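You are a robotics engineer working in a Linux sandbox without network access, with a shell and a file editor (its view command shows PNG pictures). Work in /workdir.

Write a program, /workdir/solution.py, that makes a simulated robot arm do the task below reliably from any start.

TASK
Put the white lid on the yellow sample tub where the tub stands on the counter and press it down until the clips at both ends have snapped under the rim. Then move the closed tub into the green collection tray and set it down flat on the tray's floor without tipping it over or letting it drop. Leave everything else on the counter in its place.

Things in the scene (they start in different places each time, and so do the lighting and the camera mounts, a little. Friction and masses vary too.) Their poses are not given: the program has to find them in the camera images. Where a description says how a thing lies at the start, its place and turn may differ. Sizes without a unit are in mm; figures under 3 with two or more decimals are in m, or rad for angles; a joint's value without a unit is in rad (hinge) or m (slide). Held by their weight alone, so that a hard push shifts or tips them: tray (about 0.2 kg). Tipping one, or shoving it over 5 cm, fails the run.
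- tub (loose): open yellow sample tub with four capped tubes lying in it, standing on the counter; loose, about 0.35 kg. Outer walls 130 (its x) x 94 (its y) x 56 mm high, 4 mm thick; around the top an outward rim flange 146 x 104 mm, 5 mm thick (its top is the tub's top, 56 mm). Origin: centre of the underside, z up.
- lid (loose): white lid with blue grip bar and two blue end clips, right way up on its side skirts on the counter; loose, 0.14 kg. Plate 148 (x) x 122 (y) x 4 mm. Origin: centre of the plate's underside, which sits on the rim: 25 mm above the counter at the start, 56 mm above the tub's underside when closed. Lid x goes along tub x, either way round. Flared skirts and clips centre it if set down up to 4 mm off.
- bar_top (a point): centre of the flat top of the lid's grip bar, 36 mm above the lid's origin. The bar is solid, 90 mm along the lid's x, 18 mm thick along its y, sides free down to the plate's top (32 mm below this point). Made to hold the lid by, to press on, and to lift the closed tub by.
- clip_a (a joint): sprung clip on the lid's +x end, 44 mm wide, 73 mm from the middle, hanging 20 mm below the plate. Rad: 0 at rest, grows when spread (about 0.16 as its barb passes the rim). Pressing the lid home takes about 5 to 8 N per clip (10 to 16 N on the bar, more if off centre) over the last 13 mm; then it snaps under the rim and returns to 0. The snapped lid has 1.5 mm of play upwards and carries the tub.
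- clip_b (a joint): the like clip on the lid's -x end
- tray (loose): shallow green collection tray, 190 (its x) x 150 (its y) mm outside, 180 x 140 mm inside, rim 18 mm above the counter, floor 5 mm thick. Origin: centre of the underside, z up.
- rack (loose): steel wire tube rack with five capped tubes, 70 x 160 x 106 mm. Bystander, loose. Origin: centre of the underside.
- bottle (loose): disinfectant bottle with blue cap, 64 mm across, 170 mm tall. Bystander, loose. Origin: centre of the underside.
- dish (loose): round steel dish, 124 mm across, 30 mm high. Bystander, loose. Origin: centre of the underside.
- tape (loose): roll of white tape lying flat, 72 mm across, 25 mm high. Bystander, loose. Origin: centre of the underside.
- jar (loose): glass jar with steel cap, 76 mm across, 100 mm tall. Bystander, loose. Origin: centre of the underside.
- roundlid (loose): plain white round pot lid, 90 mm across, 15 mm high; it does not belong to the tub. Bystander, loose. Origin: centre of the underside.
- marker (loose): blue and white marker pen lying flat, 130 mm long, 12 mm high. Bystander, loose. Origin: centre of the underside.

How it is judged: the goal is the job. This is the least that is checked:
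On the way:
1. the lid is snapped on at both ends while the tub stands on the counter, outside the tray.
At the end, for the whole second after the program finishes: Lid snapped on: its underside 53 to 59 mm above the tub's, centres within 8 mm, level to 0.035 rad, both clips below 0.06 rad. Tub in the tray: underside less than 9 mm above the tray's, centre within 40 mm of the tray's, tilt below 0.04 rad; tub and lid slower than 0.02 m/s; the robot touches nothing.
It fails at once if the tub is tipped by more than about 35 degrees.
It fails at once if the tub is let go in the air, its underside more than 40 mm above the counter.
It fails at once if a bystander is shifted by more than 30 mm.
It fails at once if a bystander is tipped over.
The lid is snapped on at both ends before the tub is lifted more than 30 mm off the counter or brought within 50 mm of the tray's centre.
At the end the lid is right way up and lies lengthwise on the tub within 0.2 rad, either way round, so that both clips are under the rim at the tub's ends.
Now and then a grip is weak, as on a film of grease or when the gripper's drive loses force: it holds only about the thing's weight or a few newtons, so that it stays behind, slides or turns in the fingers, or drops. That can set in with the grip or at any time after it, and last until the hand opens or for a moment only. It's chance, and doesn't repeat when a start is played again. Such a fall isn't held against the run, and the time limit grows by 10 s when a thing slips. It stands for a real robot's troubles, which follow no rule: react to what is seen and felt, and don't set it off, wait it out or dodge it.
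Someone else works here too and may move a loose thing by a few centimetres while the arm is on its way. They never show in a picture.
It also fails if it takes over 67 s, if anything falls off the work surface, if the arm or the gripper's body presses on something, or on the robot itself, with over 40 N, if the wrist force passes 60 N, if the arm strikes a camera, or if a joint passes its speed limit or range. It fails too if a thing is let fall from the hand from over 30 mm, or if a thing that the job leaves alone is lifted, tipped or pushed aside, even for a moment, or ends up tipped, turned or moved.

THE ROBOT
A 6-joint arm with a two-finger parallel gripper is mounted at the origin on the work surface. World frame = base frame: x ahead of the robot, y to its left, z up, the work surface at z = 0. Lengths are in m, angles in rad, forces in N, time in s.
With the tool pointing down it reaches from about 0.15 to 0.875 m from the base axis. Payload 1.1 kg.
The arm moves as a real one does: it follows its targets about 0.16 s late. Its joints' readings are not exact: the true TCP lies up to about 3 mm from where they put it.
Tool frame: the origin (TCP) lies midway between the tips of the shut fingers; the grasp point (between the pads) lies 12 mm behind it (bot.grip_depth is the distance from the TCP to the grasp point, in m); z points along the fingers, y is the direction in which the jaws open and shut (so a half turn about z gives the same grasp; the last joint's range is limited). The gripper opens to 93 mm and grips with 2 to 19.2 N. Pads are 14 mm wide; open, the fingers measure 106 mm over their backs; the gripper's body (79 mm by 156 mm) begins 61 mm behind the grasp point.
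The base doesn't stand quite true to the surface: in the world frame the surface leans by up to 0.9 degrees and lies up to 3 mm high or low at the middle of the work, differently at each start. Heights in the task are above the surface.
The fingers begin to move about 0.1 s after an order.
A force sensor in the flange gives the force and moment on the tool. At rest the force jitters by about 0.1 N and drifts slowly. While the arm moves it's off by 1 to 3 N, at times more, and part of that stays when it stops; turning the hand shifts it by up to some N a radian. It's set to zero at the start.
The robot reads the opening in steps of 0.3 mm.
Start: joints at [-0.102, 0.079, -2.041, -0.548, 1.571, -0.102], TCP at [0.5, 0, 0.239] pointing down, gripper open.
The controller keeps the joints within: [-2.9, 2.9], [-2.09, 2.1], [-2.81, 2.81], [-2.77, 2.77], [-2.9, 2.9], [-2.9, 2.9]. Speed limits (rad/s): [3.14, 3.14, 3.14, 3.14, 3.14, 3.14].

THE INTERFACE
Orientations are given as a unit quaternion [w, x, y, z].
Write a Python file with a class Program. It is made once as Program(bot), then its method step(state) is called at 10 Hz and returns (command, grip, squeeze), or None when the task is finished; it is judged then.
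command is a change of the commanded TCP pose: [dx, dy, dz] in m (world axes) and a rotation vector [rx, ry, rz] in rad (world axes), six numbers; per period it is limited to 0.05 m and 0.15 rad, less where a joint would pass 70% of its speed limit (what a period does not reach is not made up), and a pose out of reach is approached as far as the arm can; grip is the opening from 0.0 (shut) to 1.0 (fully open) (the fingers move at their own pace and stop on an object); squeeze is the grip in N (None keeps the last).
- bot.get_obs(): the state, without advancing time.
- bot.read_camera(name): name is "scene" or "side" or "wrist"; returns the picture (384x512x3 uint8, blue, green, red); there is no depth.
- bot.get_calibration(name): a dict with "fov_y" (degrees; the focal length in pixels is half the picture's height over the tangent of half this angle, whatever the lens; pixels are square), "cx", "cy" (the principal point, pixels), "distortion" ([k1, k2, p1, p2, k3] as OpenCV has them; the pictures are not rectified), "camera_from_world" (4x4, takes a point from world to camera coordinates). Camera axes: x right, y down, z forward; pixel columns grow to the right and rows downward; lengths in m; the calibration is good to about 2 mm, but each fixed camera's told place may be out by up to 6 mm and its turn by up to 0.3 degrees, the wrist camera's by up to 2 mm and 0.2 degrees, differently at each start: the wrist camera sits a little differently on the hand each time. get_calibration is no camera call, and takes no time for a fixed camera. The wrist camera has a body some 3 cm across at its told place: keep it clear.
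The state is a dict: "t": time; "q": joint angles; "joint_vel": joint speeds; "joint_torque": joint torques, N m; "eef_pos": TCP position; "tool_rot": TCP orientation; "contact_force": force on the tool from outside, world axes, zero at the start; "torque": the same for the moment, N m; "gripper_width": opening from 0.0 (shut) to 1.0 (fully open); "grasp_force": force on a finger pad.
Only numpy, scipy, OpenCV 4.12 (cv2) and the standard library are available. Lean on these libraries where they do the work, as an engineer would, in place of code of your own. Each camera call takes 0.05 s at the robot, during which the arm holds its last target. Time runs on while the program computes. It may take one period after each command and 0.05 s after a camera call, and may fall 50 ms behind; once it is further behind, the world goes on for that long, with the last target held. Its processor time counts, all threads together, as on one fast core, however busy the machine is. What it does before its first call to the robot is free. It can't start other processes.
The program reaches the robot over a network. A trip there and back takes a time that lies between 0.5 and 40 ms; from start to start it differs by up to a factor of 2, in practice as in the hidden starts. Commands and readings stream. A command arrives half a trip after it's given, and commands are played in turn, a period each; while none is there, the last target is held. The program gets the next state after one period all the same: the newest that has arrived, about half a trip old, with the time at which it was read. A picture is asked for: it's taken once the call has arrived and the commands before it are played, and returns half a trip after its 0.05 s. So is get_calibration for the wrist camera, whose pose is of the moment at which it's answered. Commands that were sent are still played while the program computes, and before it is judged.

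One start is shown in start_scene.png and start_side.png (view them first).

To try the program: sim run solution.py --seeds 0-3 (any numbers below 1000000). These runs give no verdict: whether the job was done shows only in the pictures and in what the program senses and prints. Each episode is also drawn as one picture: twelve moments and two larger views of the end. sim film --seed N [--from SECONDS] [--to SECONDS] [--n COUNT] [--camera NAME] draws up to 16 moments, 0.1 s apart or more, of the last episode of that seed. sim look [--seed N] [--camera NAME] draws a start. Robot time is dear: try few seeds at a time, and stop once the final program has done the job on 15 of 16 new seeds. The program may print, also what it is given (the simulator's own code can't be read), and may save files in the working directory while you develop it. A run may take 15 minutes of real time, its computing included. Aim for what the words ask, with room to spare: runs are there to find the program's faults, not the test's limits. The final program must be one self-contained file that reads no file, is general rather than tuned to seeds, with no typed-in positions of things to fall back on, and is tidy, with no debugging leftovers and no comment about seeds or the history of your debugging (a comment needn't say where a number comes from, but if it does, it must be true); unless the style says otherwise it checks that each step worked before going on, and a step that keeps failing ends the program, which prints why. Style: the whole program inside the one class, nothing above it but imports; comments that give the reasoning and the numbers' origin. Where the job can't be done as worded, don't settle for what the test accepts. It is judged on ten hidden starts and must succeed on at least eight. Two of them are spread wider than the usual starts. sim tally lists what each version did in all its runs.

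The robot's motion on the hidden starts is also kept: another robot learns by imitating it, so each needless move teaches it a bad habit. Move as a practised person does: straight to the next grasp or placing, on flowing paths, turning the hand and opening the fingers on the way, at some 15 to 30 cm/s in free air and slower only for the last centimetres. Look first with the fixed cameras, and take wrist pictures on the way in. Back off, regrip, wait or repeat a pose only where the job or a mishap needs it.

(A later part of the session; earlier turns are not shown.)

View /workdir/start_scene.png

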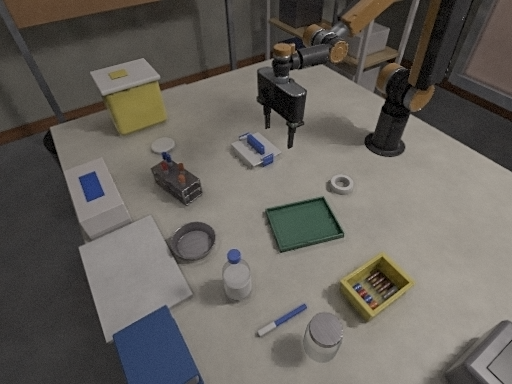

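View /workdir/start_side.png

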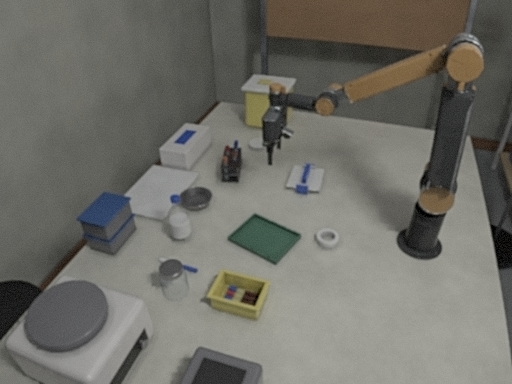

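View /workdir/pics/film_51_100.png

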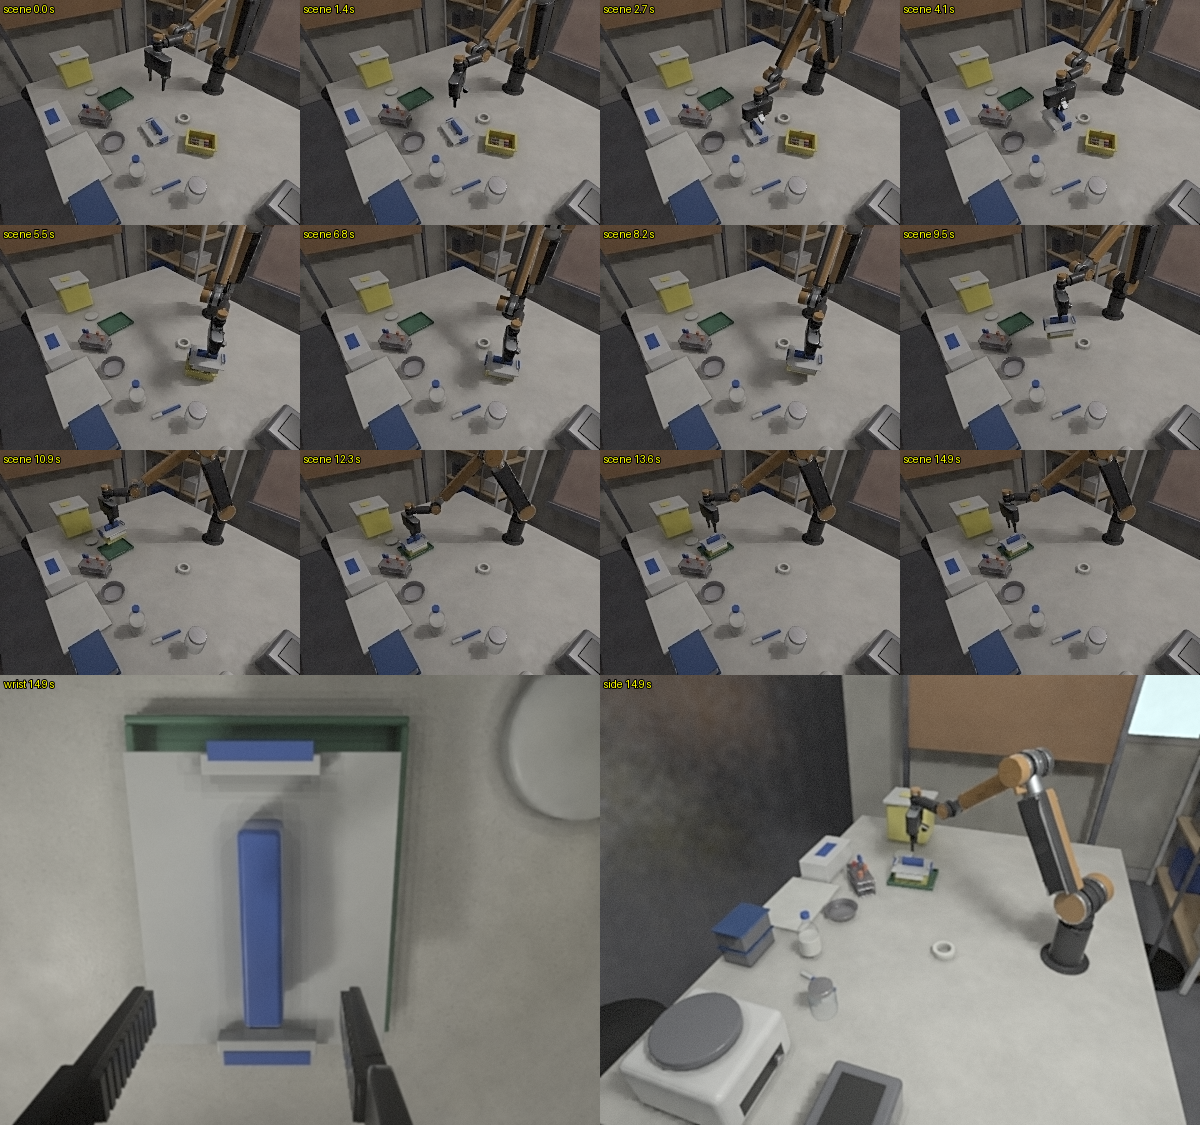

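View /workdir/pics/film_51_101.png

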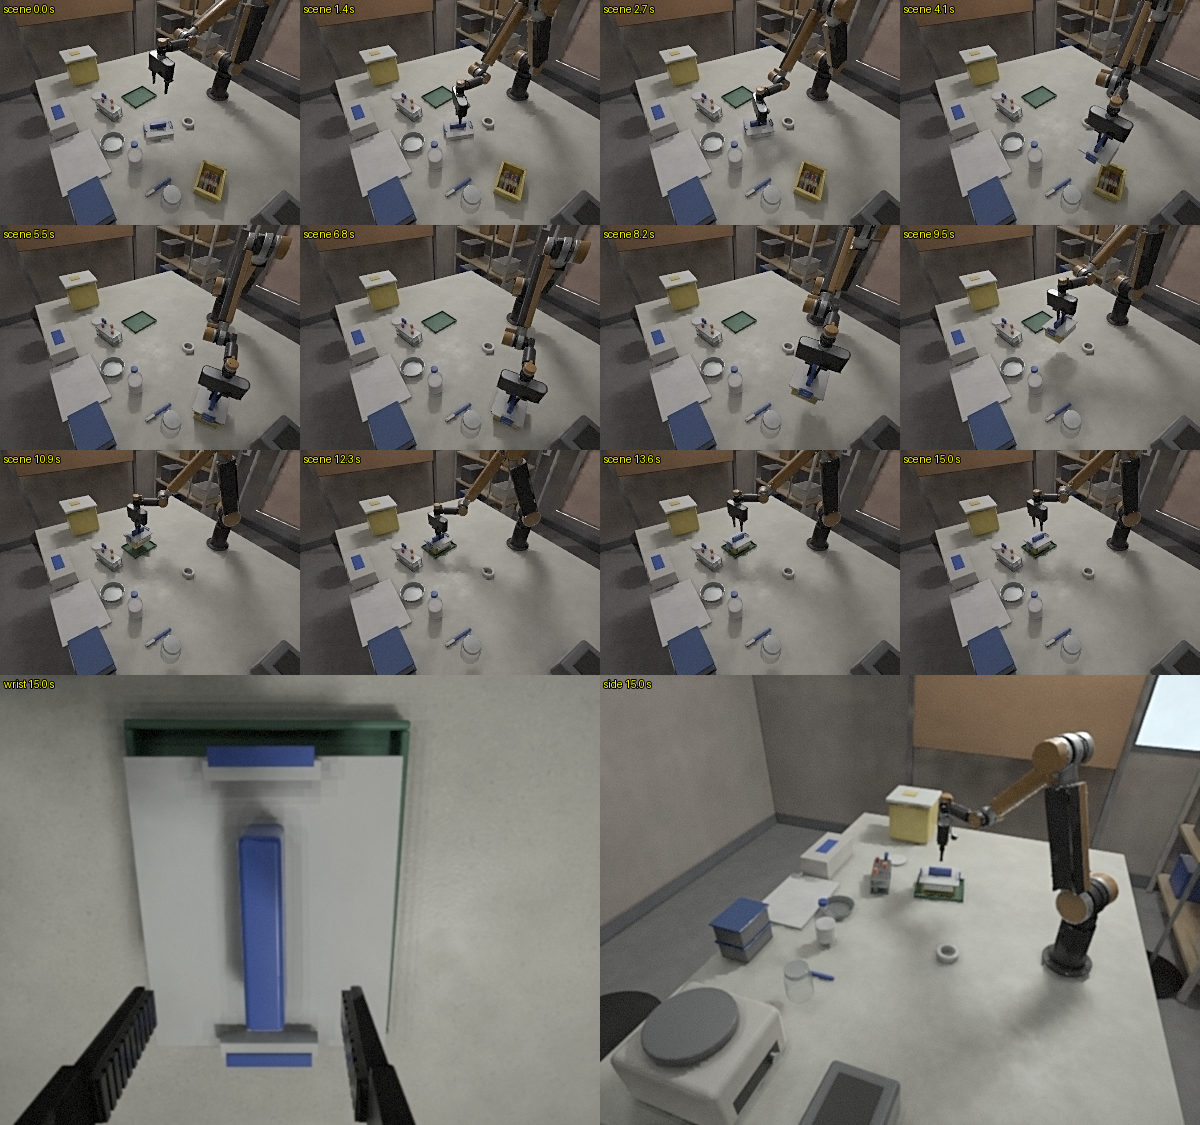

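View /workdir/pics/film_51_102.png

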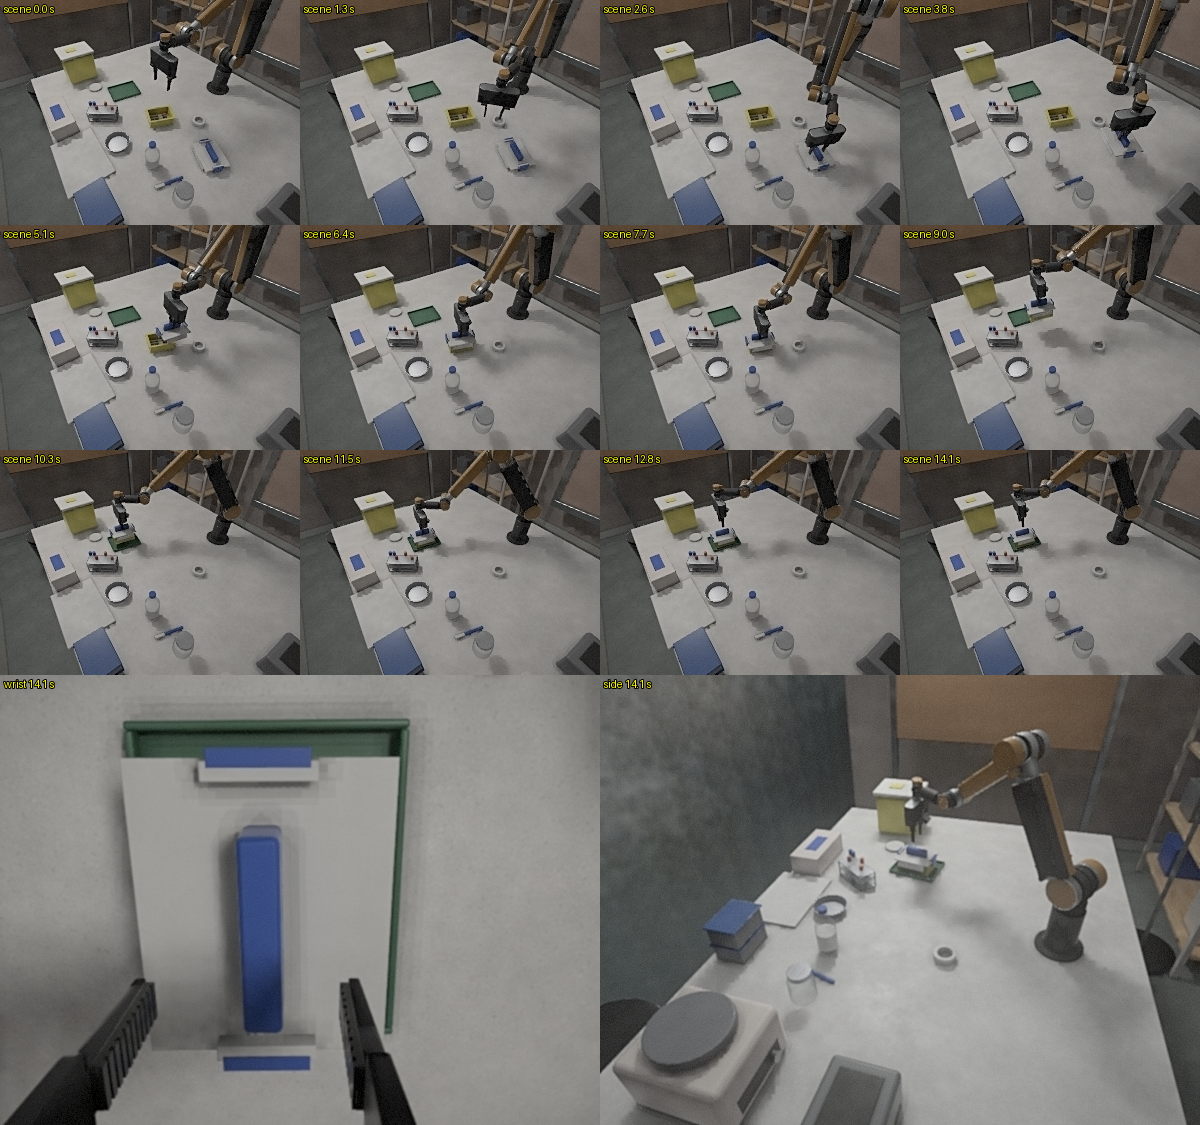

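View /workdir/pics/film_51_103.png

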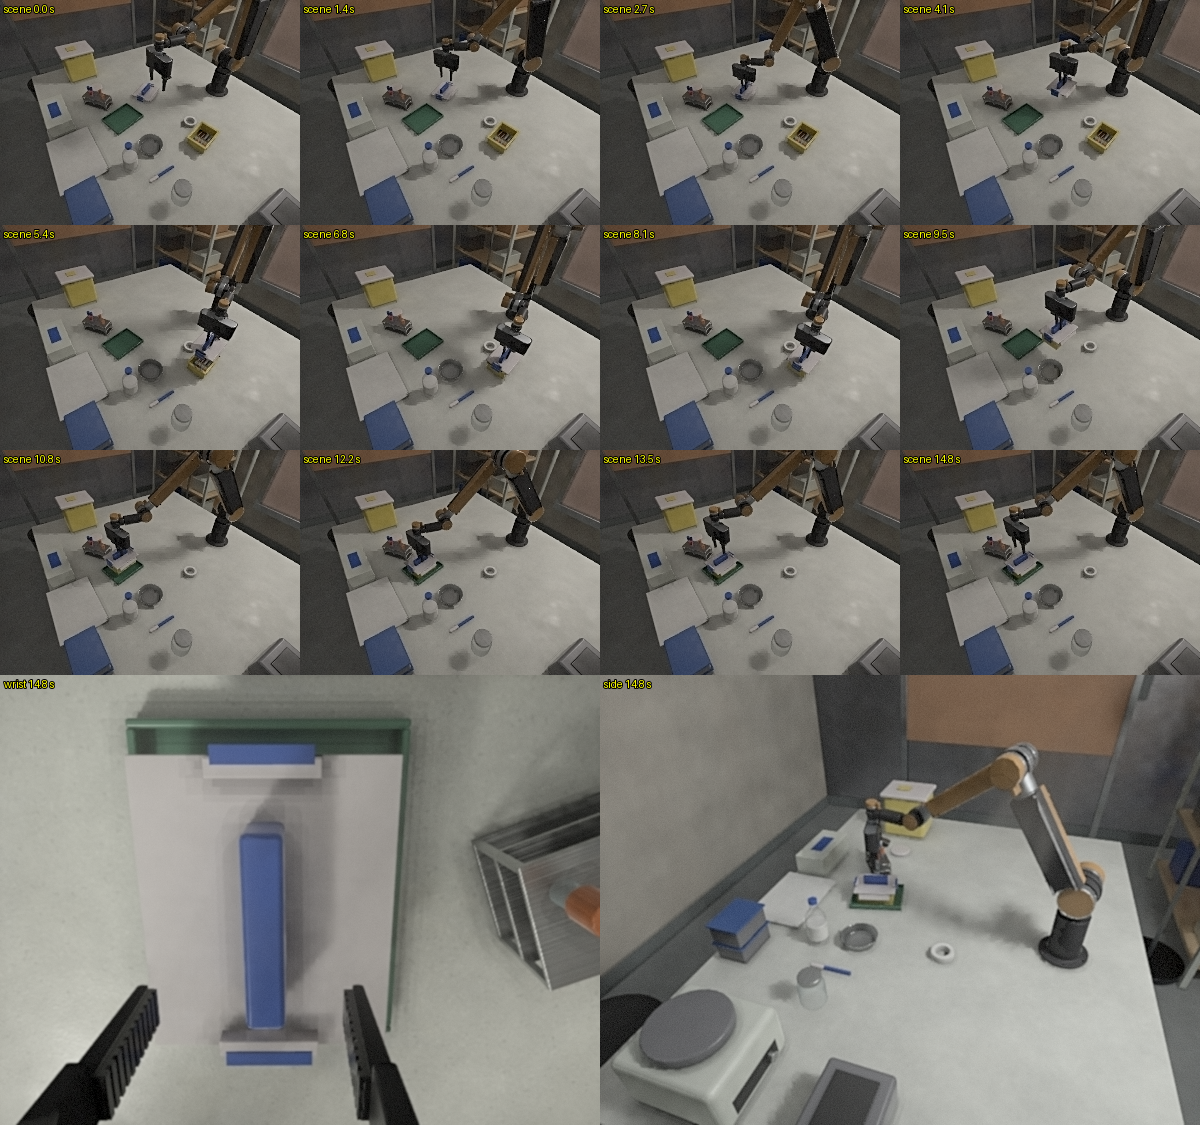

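```bash
cd /workdir && sim run solution.py --seeds 104-109
```

```text
seed 104: ran (15.04 s, 0.23 s of it while the program computed)
  peaks (forces smoothed over 0.04 s; joint_speed as a share of its limit): {'wrist_N': 20.33, 'joint_speed': 0.22}
  printed:
    Done: the closed tub stands in the tray.
seed 105: ran (13.57 s, 0.33 s of it while the program computed)
  peaks (forces smoothed over 0.04 s; joint_speed as a share of its limit): {'wrist_N': 21.5, 'joint_speed': 0.49}; upsets: ['lid was moved 29 mm at 1.1 s']
  printed:
    Done: the closed tub stands in the tray.
seed 106: ran (15.0 s, 0.21 s of it while the program computed)
  peaks (forces smoothed over 0.04 s; joint_speed as a share of its limit): {'wrist_N': 24.98, 'joint_speed': 0.22}
  printed:
    Done: the closed tub stands in the tray.
seed 107: ran (12.47 s, 0.2 s of it while the program computed)
  peaks (forces smoothed over 0.04 s; joint_speed as a share of its limit): {'wrist_N': 23.52, 'joint_speed': 0.54}
  printed:
    Done: the closed tub stands in the tray.
seed 108: ran (15.22 s, 0.27 s of it while the program computed)
  peaks (forces smoothed over 0.04 s; joint_speed as a share of its limit): {'wrist_N': 22.12, 'joint_speed': 0.21}; upsets: ['lid was moved 27 mm at 0.7 s']
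  printed:
    Done: the closed tub stands in the tray.
seed 109: ran (15.03 s, 0.25 s of it while the program computed)
  peaks (forces smoothed over 0.04 s; joint_speed as a share of its limit): {'wrist_N': 22.24, 'joint_speed': 0.53}
  printed:
    Done: the closed tub stands in the tray.
seed 104 drawn, picture: /workdir/pics/film_57_104.png
seed 105 drawn, picture: /workdir/pics/film_57_105.png
seed 106 drawn, picture: /workdir/pics/film_57_106.png
seed 107 drawn, picture: /workdir/pics/film_57_107.png
seed 108 drawn, picture: /workdir/pics/film_57_108.png
seed 109 drawn, picture: /workdir/pics/film_57_109.png
6 run
```

```bash
cd /workdir && cat > dev/ends.py <<'E'
import sys,cv2,numpy as np
rows=[]
for f in sys.argv[1:]:
    im=cv2.imread(f)
    a=np.vstack([im[0:225,0:300],im[450:675,900:1200]])
    rows.append(np.hstack([a,im[675:1125]]))
cv2.imwrite('pics/e.png',np.vstack(rows))
E
python3 dev/ends.py pics/film_57_10{4,5,6}.png; cp pics/e.png pics/e1.png; python3 dev/ends.py pics/film_57_10{7,8,9}.png
```

View /workdir/pics/e1.png

View /workdir/pics/e.png

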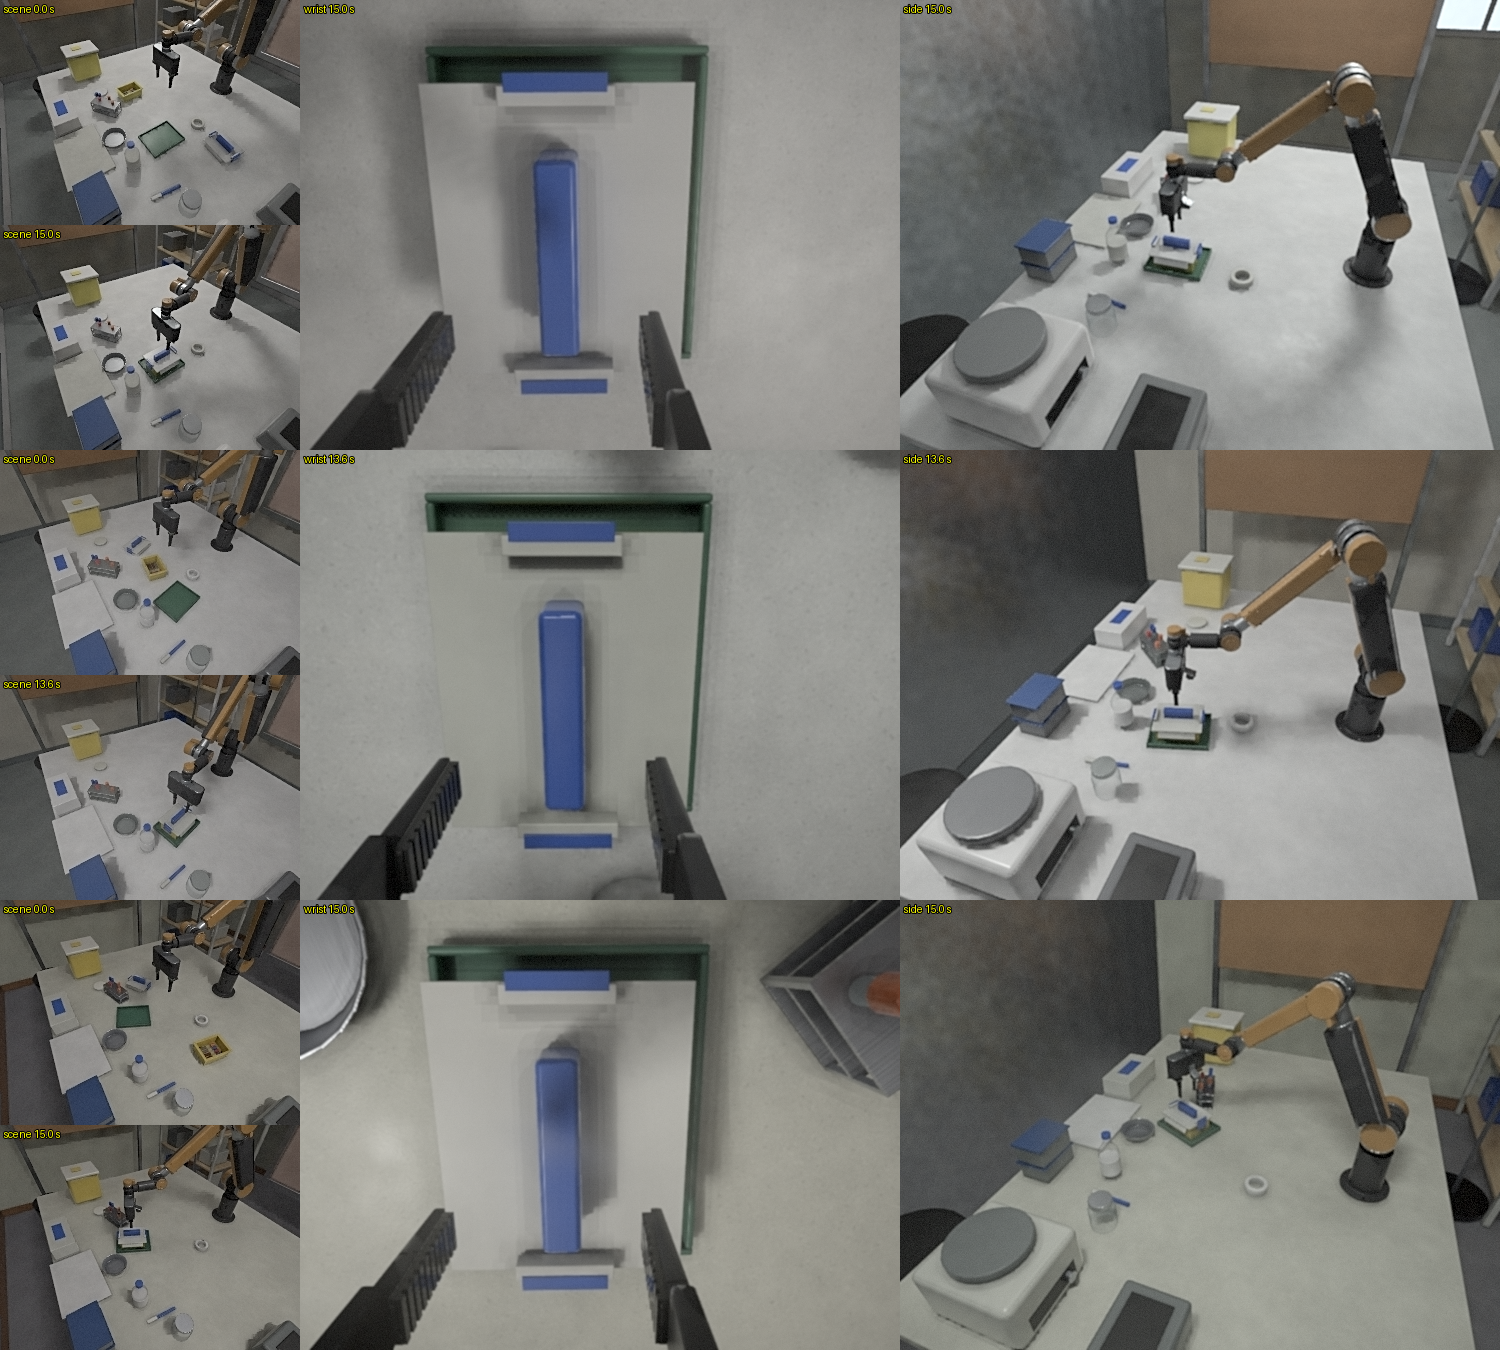

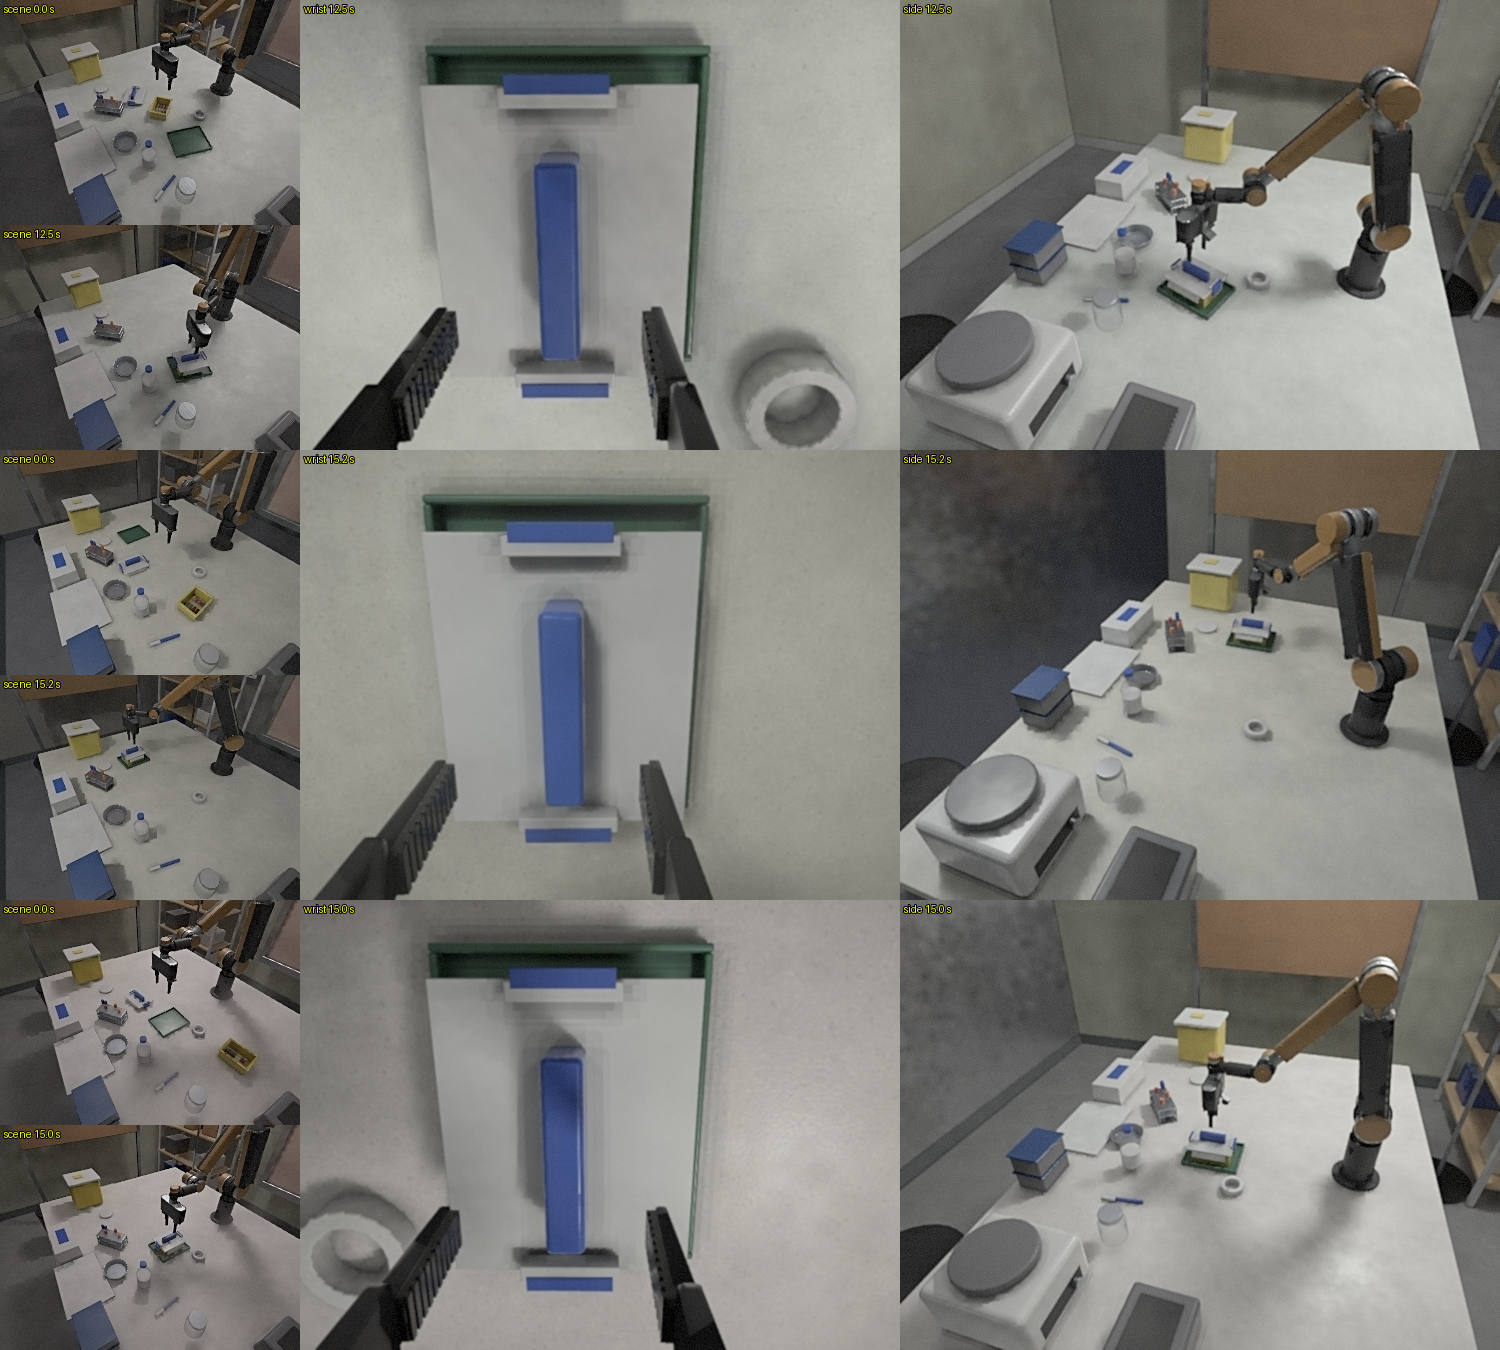

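```bash
cd /workdir && sim run solution.py --seeds 110-115 | tee /tmp/o.txt; f=($(grep -o '/workdir/pics/film[^ ]*' /tmp/o.txt)); python3 dev/ends.py ${f[@]:0:3}; cp pics/e.png pics/e1.png; python3 dev/ends.py ${f[@]:3:3}
```

```text
seed 110: ran (15.51 s, 0.43 s of it while the program computed)
  peaks (forces smoothed over 0.04 s; joint_speed as a share of its limit): {'wrist_N': 22.93, 'joint_speed': 0.28}
  printed:
    Done: the closed tub stands in the tray.
seed 111: ran (14.71 s, 0.5 s of it while the program computed)
  peaks (forces smoothed over 0.04 s; joint_speed as a share of its limit): {'wrist_N': 22.92, 'joint_speed': 0.49}
  printed:
    Done: the closed tub stands in the tray.
seed 112: ran (14.8 s, 0.27 s of it while the program computed)
  peaks (forces smoothed over 0.04 s; joint_speed as a share of its limit): {'wrist_N': 27.96, 'joint_speed': 0.34}
  printed:
    Done: the closed tub stands in the tray.
seed 113: ran (17.33 s, 0.39 s of it while the program computed)
  peaks (forces smoothed over 0.04 s; joint_speed as a share of its limit): {'wrist_N': 22.58, 'joint_speed': 0.49}
  printed:
    7.4 s, closing the tub: the bar has shifted too far in the fingers to carry the tub
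    Done: the closed tub stands in the tray.
seed 114: ran (14.44 s, 0.16 s of it while the program computed)
  peaks (forces smoothed over 0.04 s; joint_speed as a share of its limit): {'wrist_N': 28.06, 'joint_speed': 0.38}
  printed:
    Done: the closed tub stands in the tray.
seed 115: ran (17.64 s, 0.32 s of it while the program computed)
  peaks (forces smoothed over 0.04 s; joint_speed as a share of its limit): {'wrist_N': 20.57, 'joint_speed': 0.2}
  printed:
    3.7 s, closing the tub: the bar has slipped out of the fingers
    Done: the closed tub stands in the tray.
seed 110 drawn, picture: /workdir/pics/film_63_110.png
seed 111 drawn, picture: /workdir/pics/film_63_111.png
seed 112 drawn, picture: /workdir/pics/film_63_112.png
seed 113 drawn, picture: /workdir/pics/film_63_113.png
seed 114 drawn, picture: /workdir/pics/film_63_114.png
seed 115 drawn, picture: /workdir/pics/film_63_115.png
6 run
```

View /workdir/pics/e1.png

View /workdir/pics/e.png

```bash
cd /workdir && sim film --seed 113 --from 5.5 --to 11.5 --n 16 --camera wrist; sim film --seed 115 --from 2.5 --to 8 --n 16 --camera scene; sim tally | tail -30
```

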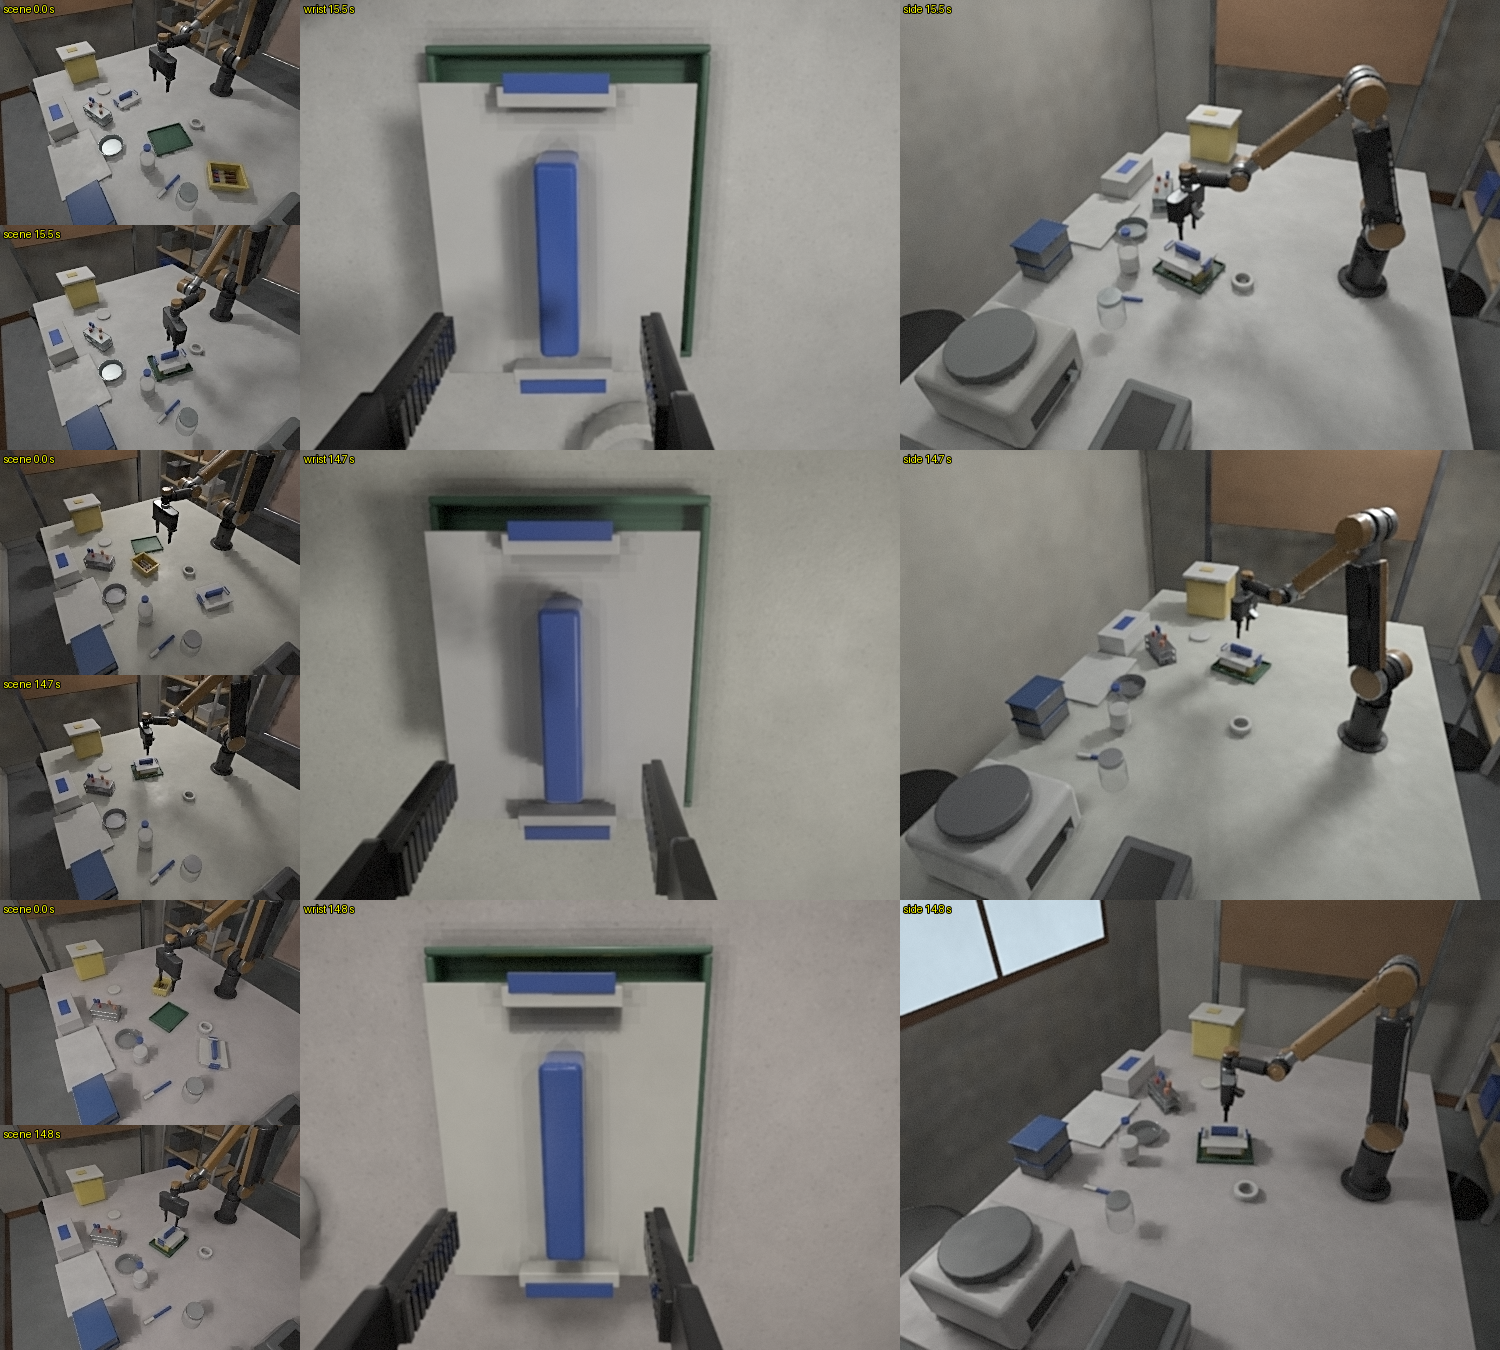

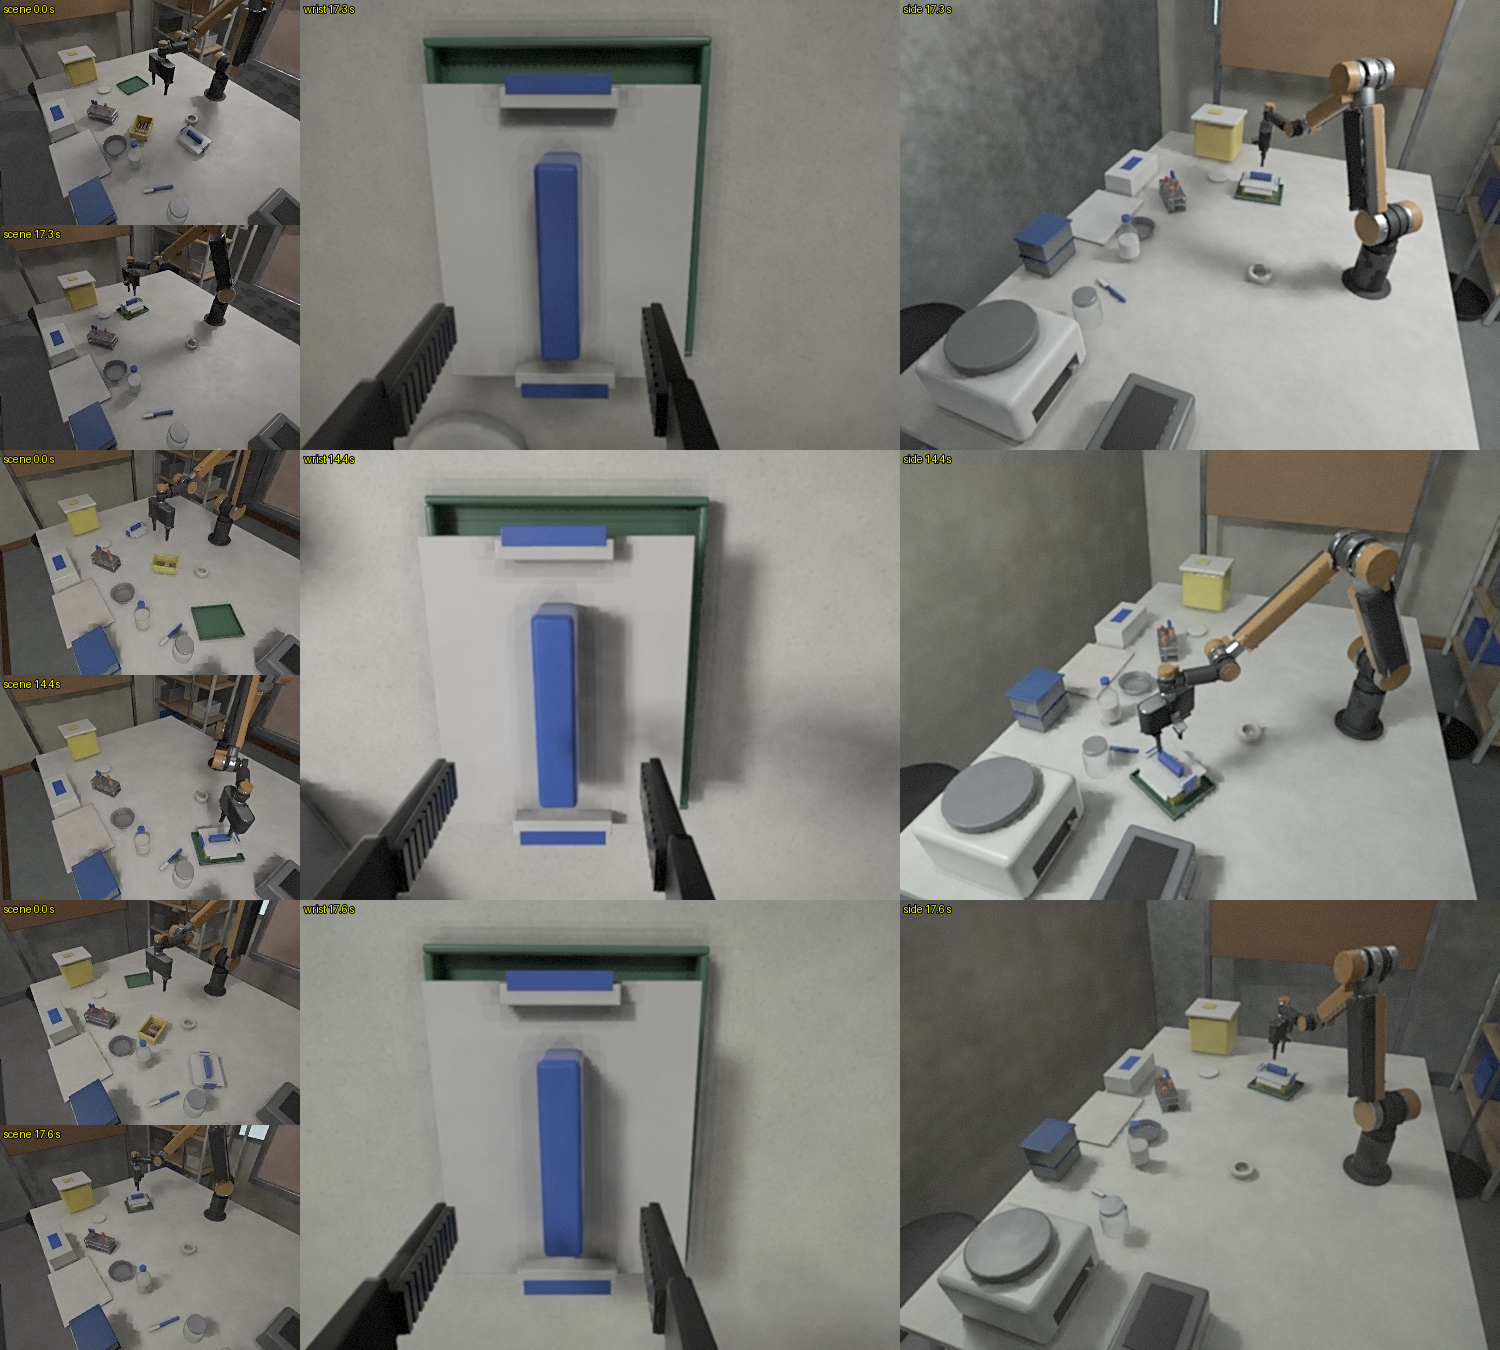

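```text
picture: /workdir/pics/part_2_113.png
picture: /workdir/pics/part_3_115.png
version 1, dev/grab.py: 12 runs, on seeds 0-11; peak wrist force 0 N, highest fall 0 mm, largest shift of a thing to be left alone 0 mm
version 2, dev/e1.py: 1 runs, on seeds 0; peak wrist force 32 N, highest fall 0 mm, largest shift of a thing to be left alone 0 mm
version 3, dev/d.py: 1 runs, on seeds 0; peak wrist force 34 N, highest fall 1 mm, largest shift of a thing to be left alone 0 mm
version 4, dev/d.py: 4 runs, on seeds 0-3; peak wrist force 34 N, highest fall 2 mm, largest shift of a thing to be left alone 0 mm
version 5, dev/d.py: 6 runs, on seeds 2-7; peak wrist force 35 N, highest fall 2 mm, largest shift of a thing to be left alone 0 mm
version 6, dev/d.py: 6 runs, on seeds 8-13; peak wrist force 46 N, highest fall 2 mm, largest shift of a thing to be left alone 0 mm
version 7, dev/d.py: 5 runs, on seeds 10,14-17; peak wrist force 30 N, highest fall 2 mm, largest shift of a thing to be left alone 0 mm
version 8, dev/d.py: 4 runs, on seeds 14-17; peak wrist force 29 N, highest fall 2 mm, largest shift of a thing to be left alone 0 mm
version 9, dev/d.py: 4 runs, on seeds 4-7; peak wrist force 25 N, highest fall 63 mm, largest shift of a thing to be left alone 0 mm
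version 10, dev/d.py: 4 runs, on seeds 0-3; peak wrist force 28 N, highest fall 58 mm, largest shift of a thing to be left alone 0 mm
version 11, solution.py as it stands: 16 runs, on seeds 100-115; peak wrist force 28 N, highest fall 2 mm, largest shift of a thing to be left alone 0 mm
```

View /workdir/pics/part_2_113.png

View /workdir/pics/part_3_115.png

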